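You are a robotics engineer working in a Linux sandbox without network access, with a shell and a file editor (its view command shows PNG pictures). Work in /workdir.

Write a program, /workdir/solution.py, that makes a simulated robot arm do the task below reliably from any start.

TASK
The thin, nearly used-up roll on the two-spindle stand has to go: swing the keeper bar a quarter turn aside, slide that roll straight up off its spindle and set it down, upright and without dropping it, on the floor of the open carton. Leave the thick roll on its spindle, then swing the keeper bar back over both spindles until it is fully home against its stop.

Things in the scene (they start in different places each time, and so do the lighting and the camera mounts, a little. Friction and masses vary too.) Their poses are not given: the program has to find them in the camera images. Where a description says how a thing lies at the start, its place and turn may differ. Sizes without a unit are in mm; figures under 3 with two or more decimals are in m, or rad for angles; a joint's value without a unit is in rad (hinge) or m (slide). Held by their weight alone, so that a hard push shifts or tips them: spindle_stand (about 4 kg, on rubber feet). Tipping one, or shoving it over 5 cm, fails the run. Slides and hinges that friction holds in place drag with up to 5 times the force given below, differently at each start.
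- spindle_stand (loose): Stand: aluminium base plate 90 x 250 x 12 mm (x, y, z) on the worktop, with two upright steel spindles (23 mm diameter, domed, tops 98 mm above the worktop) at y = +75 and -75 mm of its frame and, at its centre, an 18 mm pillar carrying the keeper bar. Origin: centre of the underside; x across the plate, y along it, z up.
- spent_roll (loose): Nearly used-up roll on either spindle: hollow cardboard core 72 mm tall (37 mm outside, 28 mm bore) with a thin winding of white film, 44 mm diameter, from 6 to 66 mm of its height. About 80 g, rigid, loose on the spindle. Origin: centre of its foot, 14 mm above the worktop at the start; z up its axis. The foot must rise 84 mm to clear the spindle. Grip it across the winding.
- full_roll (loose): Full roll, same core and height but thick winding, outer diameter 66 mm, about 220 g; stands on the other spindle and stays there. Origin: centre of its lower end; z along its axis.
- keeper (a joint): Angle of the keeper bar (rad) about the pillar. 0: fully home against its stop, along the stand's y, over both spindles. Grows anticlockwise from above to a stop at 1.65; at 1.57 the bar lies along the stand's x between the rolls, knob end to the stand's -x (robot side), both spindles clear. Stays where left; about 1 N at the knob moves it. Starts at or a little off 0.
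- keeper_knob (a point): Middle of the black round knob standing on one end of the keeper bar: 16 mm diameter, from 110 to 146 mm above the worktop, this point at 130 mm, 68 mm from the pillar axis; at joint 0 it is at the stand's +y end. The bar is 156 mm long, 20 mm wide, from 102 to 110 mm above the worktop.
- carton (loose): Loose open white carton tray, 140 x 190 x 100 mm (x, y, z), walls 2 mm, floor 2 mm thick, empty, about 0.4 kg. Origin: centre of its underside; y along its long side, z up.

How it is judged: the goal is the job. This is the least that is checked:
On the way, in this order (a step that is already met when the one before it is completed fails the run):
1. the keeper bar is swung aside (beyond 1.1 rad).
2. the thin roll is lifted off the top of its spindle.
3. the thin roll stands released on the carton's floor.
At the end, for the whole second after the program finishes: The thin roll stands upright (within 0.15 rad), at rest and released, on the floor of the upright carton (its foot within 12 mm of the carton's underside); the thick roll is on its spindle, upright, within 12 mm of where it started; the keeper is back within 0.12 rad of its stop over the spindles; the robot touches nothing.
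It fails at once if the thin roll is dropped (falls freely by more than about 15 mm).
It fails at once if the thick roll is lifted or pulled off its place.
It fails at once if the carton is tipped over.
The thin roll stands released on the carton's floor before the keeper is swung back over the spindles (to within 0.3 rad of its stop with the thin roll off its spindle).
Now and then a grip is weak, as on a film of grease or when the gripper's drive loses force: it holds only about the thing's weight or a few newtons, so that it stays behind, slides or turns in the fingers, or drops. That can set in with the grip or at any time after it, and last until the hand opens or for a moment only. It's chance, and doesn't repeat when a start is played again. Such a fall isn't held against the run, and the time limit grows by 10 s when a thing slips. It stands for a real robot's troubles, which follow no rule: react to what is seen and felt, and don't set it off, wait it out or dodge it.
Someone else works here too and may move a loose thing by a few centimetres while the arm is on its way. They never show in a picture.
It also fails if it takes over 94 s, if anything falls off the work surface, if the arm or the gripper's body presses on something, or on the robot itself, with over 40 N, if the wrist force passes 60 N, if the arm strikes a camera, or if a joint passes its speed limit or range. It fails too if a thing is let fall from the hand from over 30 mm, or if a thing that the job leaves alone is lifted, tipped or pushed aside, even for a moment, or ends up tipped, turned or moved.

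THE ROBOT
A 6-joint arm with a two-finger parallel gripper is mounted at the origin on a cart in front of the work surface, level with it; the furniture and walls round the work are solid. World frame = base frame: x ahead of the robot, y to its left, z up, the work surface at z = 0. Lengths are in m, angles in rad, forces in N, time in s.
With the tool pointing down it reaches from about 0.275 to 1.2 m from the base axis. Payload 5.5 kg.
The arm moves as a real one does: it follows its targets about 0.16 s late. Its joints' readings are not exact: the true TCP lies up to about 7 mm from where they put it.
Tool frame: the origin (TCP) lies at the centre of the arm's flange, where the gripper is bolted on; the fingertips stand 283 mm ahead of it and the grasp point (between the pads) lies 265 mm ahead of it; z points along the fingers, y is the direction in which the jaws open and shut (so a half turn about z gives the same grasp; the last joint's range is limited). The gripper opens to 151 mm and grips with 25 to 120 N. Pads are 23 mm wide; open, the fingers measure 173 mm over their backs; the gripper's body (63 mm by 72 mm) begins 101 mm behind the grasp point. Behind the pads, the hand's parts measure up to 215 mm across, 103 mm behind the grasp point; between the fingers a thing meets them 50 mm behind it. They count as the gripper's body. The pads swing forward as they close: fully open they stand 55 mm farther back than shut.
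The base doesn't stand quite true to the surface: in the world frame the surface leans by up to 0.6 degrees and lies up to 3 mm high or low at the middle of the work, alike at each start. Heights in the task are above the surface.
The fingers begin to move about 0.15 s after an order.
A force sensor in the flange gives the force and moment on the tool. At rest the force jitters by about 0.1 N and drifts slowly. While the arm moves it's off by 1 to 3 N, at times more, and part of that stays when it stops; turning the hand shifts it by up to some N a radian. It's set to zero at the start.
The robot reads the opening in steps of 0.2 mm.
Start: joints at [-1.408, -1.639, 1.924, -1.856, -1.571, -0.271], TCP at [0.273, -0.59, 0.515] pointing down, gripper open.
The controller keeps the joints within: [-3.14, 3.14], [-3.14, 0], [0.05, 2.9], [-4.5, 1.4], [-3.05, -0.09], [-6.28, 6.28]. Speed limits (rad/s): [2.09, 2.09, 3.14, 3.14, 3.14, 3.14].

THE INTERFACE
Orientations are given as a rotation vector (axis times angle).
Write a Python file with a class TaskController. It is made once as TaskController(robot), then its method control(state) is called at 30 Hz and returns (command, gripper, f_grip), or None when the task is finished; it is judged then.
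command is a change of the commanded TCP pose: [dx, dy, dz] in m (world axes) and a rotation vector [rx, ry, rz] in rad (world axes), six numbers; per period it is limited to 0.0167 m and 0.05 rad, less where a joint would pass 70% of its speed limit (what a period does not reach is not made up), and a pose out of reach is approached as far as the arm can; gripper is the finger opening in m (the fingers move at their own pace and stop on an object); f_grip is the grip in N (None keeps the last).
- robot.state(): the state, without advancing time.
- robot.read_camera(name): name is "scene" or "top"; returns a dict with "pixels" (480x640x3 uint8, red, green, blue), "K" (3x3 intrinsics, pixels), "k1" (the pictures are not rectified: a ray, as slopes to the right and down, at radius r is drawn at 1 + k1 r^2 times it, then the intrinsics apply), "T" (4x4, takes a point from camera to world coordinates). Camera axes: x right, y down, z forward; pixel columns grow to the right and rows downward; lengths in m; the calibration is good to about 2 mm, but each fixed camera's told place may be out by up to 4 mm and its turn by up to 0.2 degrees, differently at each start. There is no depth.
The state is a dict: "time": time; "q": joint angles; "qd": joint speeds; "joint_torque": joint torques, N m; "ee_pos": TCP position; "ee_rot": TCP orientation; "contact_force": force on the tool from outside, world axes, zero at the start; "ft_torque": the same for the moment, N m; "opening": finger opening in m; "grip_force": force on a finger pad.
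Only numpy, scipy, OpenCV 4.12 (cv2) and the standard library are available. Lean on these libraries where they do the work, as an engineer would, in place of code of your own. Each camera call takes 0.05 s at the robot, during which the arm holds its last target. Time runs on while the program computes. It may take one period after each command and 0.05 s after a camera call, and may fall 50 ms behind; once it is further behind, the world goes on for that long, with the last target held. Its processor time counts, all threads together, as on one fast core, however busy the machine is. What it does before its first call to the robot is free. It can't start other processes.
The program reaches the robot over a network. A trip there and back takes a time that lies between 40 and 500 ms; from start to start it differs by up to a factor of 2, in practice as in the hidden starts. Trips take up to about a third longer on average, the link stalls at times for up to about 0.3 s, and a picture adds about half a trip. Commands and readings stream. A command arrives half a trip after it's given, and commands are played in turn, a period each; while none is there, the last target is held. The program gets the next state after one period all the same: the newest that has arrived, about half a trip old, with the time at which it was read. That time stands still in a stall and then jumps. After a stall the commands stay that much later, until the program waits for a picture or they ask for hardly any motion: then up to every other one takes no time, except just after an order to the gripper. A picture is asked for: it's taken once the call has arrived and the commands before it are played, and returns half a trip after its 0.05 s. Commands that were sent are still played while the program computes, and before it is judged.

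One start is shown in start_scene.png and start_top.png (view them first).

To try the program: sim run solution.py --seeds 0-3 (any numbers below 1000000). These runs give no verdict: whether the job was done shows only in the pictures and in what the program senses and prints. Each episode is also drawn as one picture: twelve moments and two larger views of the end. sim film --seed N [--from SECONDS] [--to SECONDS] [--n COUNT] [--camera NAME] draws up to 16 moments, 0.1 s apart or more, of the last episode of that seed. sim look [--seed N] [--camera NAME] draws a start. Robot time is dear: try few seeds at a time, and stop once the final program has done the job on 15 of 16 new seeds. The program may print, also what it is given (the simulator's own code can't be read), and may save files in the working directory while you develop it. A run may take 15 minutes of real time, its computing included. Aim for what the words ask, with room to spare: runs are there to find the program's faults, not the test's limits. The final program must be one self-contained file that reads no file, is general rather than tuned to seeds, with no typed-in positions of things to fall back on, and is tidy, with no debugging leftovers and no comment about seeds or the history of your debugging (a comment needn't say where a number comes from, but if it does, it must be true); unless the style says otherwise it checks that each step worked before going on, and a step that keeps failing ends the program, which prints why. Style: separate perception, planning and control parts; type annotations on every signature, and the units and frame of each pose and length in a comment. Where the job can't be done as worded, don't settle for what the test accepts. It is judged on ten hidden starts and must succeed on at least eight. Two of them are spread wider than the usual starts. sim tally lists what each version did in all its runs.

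View /workdir/start_scene.png

View /workdir/start_top.png

```bash
cd /workdir; ls -la; sim --help; sim run --help; sim look --help; sim film --help; nproc; python3 -V
```

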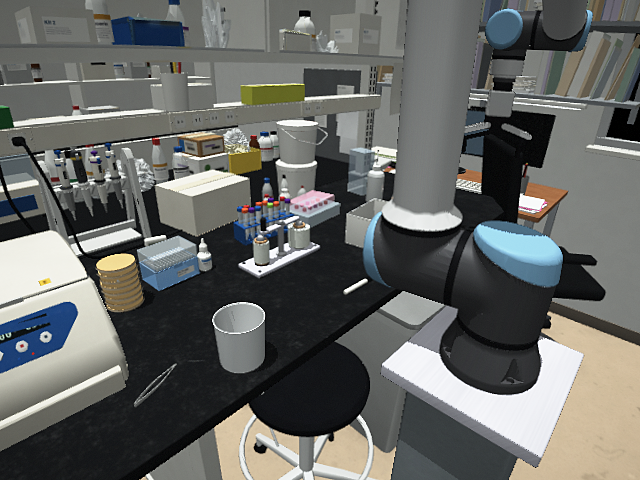

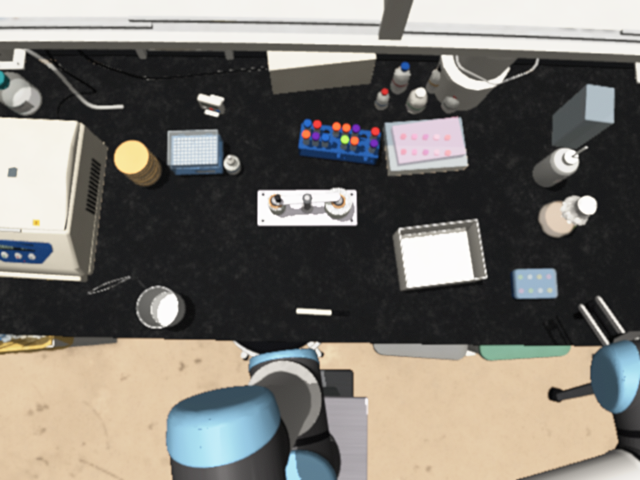

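```text
total 828
drwxr-xr-x  3 agent agent   4096 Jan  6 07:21 .
drwxr-xr-x 23 root  root    4096 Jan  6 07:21 ..
drwxr-xr-x  2 agent agent   4096 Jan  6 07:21 pics
-rw-r--r--  1 agent agent 476913 Jan  1  1970 start_scene.png
-rw-r--r--  1 agent agent 353115 Jan  1  1970 start_top.png
usage: sim [-h] {run,look,film,tally} ...

positional arguments:
  {run,look,film,tally}

options:
  -h, --help            show this help message and exit
usage: sim run [-h] [--seeds SEEDS] [--film] program

positional arguments:
  program

options:
  -h, --help     show this help message and exit
  --seeds SEEDS
  --film
usage: sim look [-h] [--seed SEED] [--camera CAMERA]

options:
  -h, --help       show this help message and exit
  --seed SEED
  --camera CAMERA
usage: sim film [-h] [--seed SEED] [--from START] [--to STOP] [--n N]
                [--camera CAMERA]

options:
  -h, --help       show this help message and exit
  --seed SEED
  --from START
  --to STOP
  --n N
  --camera CAMERA
4
Python 3.13.15
```

```bash
cd /workdir; for s in 0 1 2 3 4 5; do sim look --seed $s --camera top; done; sim look --seed 0; ls pics; sim tally
```

```text
picture: /workdir/pics/look_1.png
picture: /workdir/pics/look_2.png
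picture: /workdir/pics/look_3.png
picture: /workdir/pics/look_4.png
picture: /workdir/pics/look_5.png
picture: /workdir/pics/look_6.png
picture: /workdir/pics/look_7.png
look_1.png
look_2.png
look_3.png
look_4.png
look_5.png
look_6.png
look_7.png
no runs yet
```

```bash
cd /workdir; python3 -c "
import cv2,numpy as np
ims=[cv2.imread(f'pics/look_{i}.png') for i in range(1,8)]
print([i.shape for i in ims])
cv2.imwrite('m.png',np.vstack([np.hstack(ims[0:3]),np.hstack(ims[3:6])]))"
```

View /workdir/m.png

View /workdir/pics/look_7.png

```text
[(480, 640, 3), (480, 640, 3), (480, 640, 3), (480, 640, 3), (480, 640, 3), (480, 640, 3), (480, 640, 3)]
```

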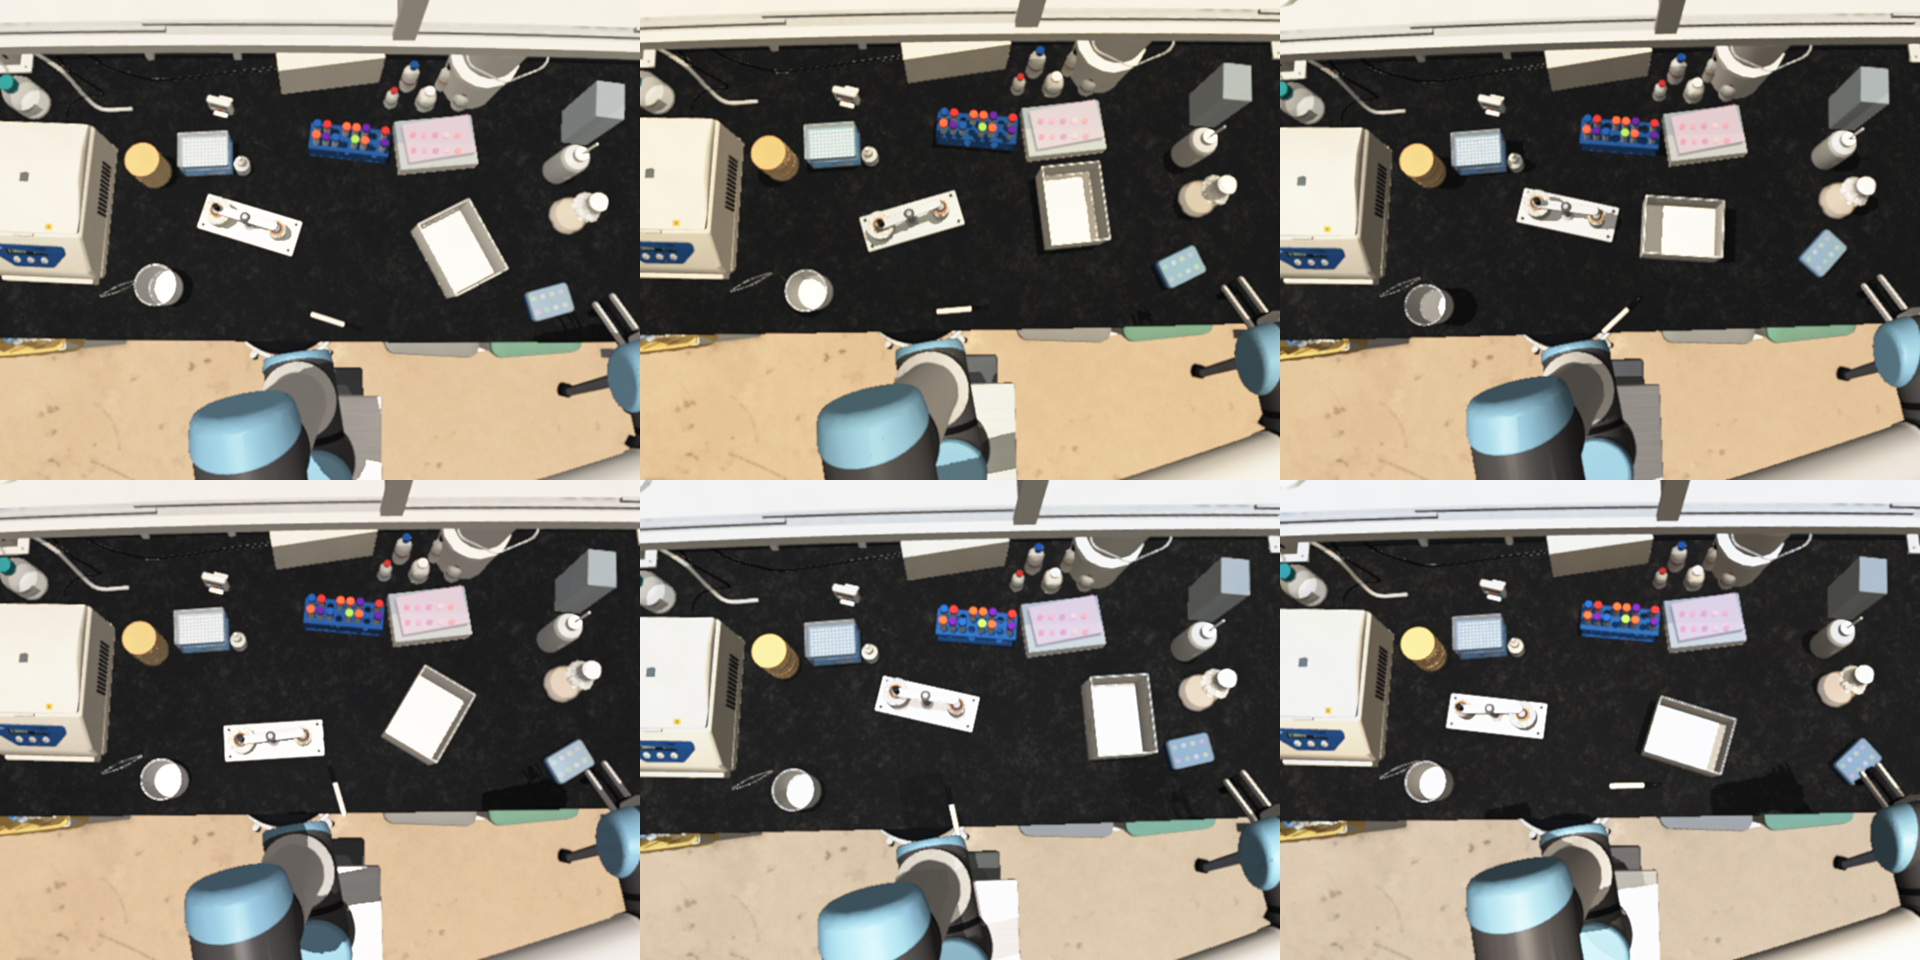

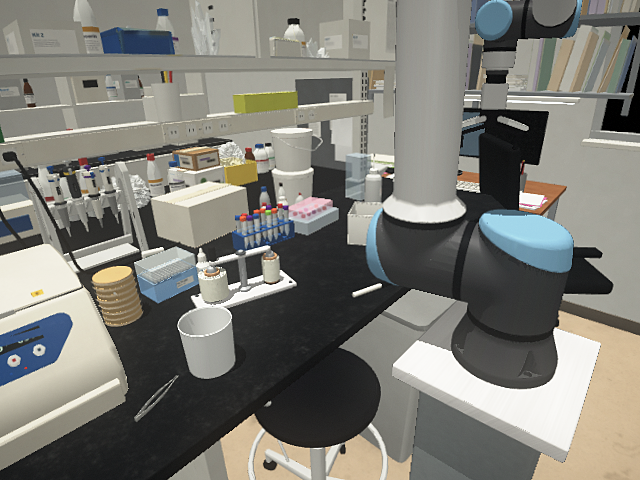

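```bash
cd /workdir; mkdir -p data; cat > cap.py <<'E'
import numpy as np, pickle, time
class TaskController:
    def __init__(s, robot):
        s.r=robot; s.n=0
    def control(s, st):
        s.n+=1
        if s.n==1:
            print(st)
            d={}
            for c in ('top','scene','top','scene'):
                d.setdefault(c,[]).append(s.r.read_camera(c)); print(c, s.r.state()['time'])
            for c in d: print(c,{k:v for k,v in d[c][0].items() if k!='pixels'})
            pickle.dump(d,open(f'data/cap_{time.time_ns()}.pkl','wb'))
        if s.n>3: return None
        print(st['time'])
        return np.zeros(6),0.151,None
E
sim run cap.py --seeds 0-7 > cap.log; head -80 cap.log; ls data
```

```text
seed 0: ran (1.9 s)
  peaks (forces smoothed over 0.04 s; joint_speed as a share of its limit): {'wrist_N': 0.03, 'joint_speed': 0.0}
  printed:
    {'time': 0.0, 'q': array([-1.40800825, -1.63870438,  1.92421567, -1.85629697, -1.57079923,
           -0.27102175]), 'qd': array([ 0.00046104, -0.00051689, -0.00140489, -0.00042508, -0.00126068,
            0.00018011]), 'joint_torque': array([-4.42602425e-01, -3.99081150e+01, -4.71924531e+01, -4.55301086e+00,
           -1.04912355e-02,  7.12526528e-03]), 'ee_pos': array([ 0.27320174, -0.58980763,  0.51520278]), 'ee_rot': array([-2.64745626e+00,  1.69131372e+00,  1.45700656e-05]), 'contact_force': array([0., 0., 0.]), 'ft_torque': array([-4.26050118e-05, -5.99466128e-04,  3.62623295e-04]), 'grip_force': 0.0, 'opening': 0.15080000000000002}
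    top 0.1
    scene 0.2167
    top 0.3333
    scene 0.45
    top {'K': array([[560.92265965,   0.        , 312.52708358],
           [  0.        , 560.92265965, 242.9361747 ],
           [  0.        ,   0.        ,   1.        ]]), 'k1': -0.05841065694655877, 'T': array([[ 4.05387240e-03, -9.88392065e-01,  1.51870643e-01,
             3.14081343e-01],
           [-9.99969946e-01, -3.00309415e-03,  7.14763641e-03,
            -5.34386939e-04],
           [-6.60858527e-03, -1.51895055e-01, -9.88374534e-01,
             1.40265371e+00],
           [ 0.00000000e+00,  0.00000000e+00,  0.00000000e+00,
             1.00000000e+00]])}
    scene {'K': array([[384.014207  ,   0.        , 318.11068346],
           [  0.        , 384.014207  , 241.83407897],
           [  0.        ,   0.        ,   1.        ]]), 'k1': -0.05517603898128923, 'T': array([[-0.7513347 , -0.24263648,  0.61369675, -0.13447653],
           [-0.65911316,  0.32191846, -0.67966047,  0.6612089 ],
           [-0.03264989, -0.9151481 , -0.40179341,  0.5031972 ],
           [ 0.        ,  0.        ,  0.        ,  1.        ]])}
    0.0
    0.4917
    0.5167
seed 1: ran (2.02 s)
  peaks (forces smoothed over 0.04 s; joint_speed as a share of its limit): {'wrist_N': 0.03, 'joint_speed': 0.0}
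  printed:
    {'time': 0.0, 'q': array([-1.40799823, -1.63869519,  1.9242017 , -1.85630694, -1.5707964 ,
           -0.27099524]), 'qd': array([-0.0006223 ,  0.00024679, -0.00117383,  0.00016172,  0.00175392,
            0.00154703]), 'joint_torque': array([-4.38769141e-01, -3.99312948e+01, -4.71837043e+01, -4.55038571e+00,
            9.04232417e-03,  1.65157615e-02]), 'ee_pos': array([ 0.27320929, -0.58981284,  0.51520756]), 'ee_rot': array([ 2.64744475e+00, -1.69133710e+00,  4.23185684e-06]), 'contact_force': array([0., 0., 0.]), 'ft_torque': array([0.00694815, 0.00463184, 0.00261814]), 'grip_force': 0.0, 'opening': 0.15080000000000002}
    top 0.1167
    scene 0.2667
    top 0.4083
    scene 0.5583
    top {'K': array([[560.92265965,   0.        , 312.52708358],
           [  0.        , 560.92265965, 242.9361747 ],
           [  0.        ,   0.        ,   1.        ]]), 'k1': -0.05841065694655877, 'T': array([[-1.92507159e-02, -9.91672797e-01,  1.27336069e-01,
             3.16339495e-01],
           [-9.99808992e-01,  1.95237313e-02,  8.96167099e-04,
            -1.19537977e-02],
           [-3.37477974e-03, -1.27294495e-01, -9.91859225e-01,
             1.39966278e+00],
           [ 0.00000000e+00,  0.00000000e+00,  0.00000000e+00,
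             1.00000000e+00]])}
    scene {'K': array([[384.014207  ,   0.        , 318.11068346],
           [  0.        , 384.014207  , 241.83407897],
           [  0.        ,   0.        ,   1.        ]]), 'k1': -0.05517603898128923, 'T': array([[-0.72535268, -0.27132435,  0.63265045, -0.11918398],
           [-0.68826434,  0.30250997, -0.65937843,  0.67896791],
           [-0.01247764, -0.91371265, -0.40616929,  0.50798325],
           [ 0.        ,  0.        ,  0.        ,  1.        ]])}
    0.0
    0.5917
    0.625
seed 2: ran (1.87 s)
  peaks (forces smoothed over 0.04 s; joint_speed as a share of its limit): {'wrist_N': 0.03, 'joint_speed': 0.0}
  printed:
    {'time': 0.0, 'q': array([-1.40798474, -1.63869485,  1.92420814, -1.8562979 , -1.5708073 ,
           -0.2709872 ]), 'qd': array([-0.00081766, -0.00073131,  0.00116017,  0.00079215,  0.00099483,
           -0.00097182]), 'joint_torque': array([-4.42538922e-01, -3.99468766e+01, -4.71931439e+01, -4.55336325e+00,
           -8.88726825e-03, -1.26786941e-02]), 'ee_pos': array([ 0.27321555, -0.58980667,  0.51520196]), 'ee_rot': array([-2.64745080e+00,  1.69133081e+00,  2.51229654e-05]), 'contact_force': array([0., 0., 0.]), 'ft_torque': array([-0.00010666,  0.00100941,  0.00076119]), 'grip_force': 0.0, 'opening': 0.15080000000000002}
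    top 0.1
    scene 0.2083
    top 0.325
    scene 0.4333
    top {'K': array([[560.92265965,   0.        , 312.52708358],
           [  0.        , 560.92265965, 242.9361747 ],
           [  0.        ,   0.        ,   1.        ]]), 'k1': -0.05841065694655877, 'T': array([[-0.02882785, -0.98873479,  0.14687567,  0.30078254],
           [-0.99946422,  0.03078985,  0.01110183, -0.0187581 ],
           [-0.01549904, -0.14647694, -0.98909266,  1.42619371],
           [ 0.        ,  0.        ,  0.        ,  1.        ]])}
    scene {'K': array([[384.014207  ,   0.        , 318.11068346],
           [  0.        , 384.014207  , 241.83407897],
           [  0.        ,   0.        ,   1.        ]]), 'k1': -0.05517603898128923, 'T': array([[-0.73343263, -0.27527127,  0.62153223, -0.13853062],
cap_1799220142286819786.pkl
cap_1799220142340341860.pkl
cap_1799220142349505837.pkl
cap_1799220142394799419.pkl
cap_1799220152017486190.pkl
cap_1799220152024586861.pkl
cap_1799220153659375731.pkl
cap_1799220154692085420.pkl
```

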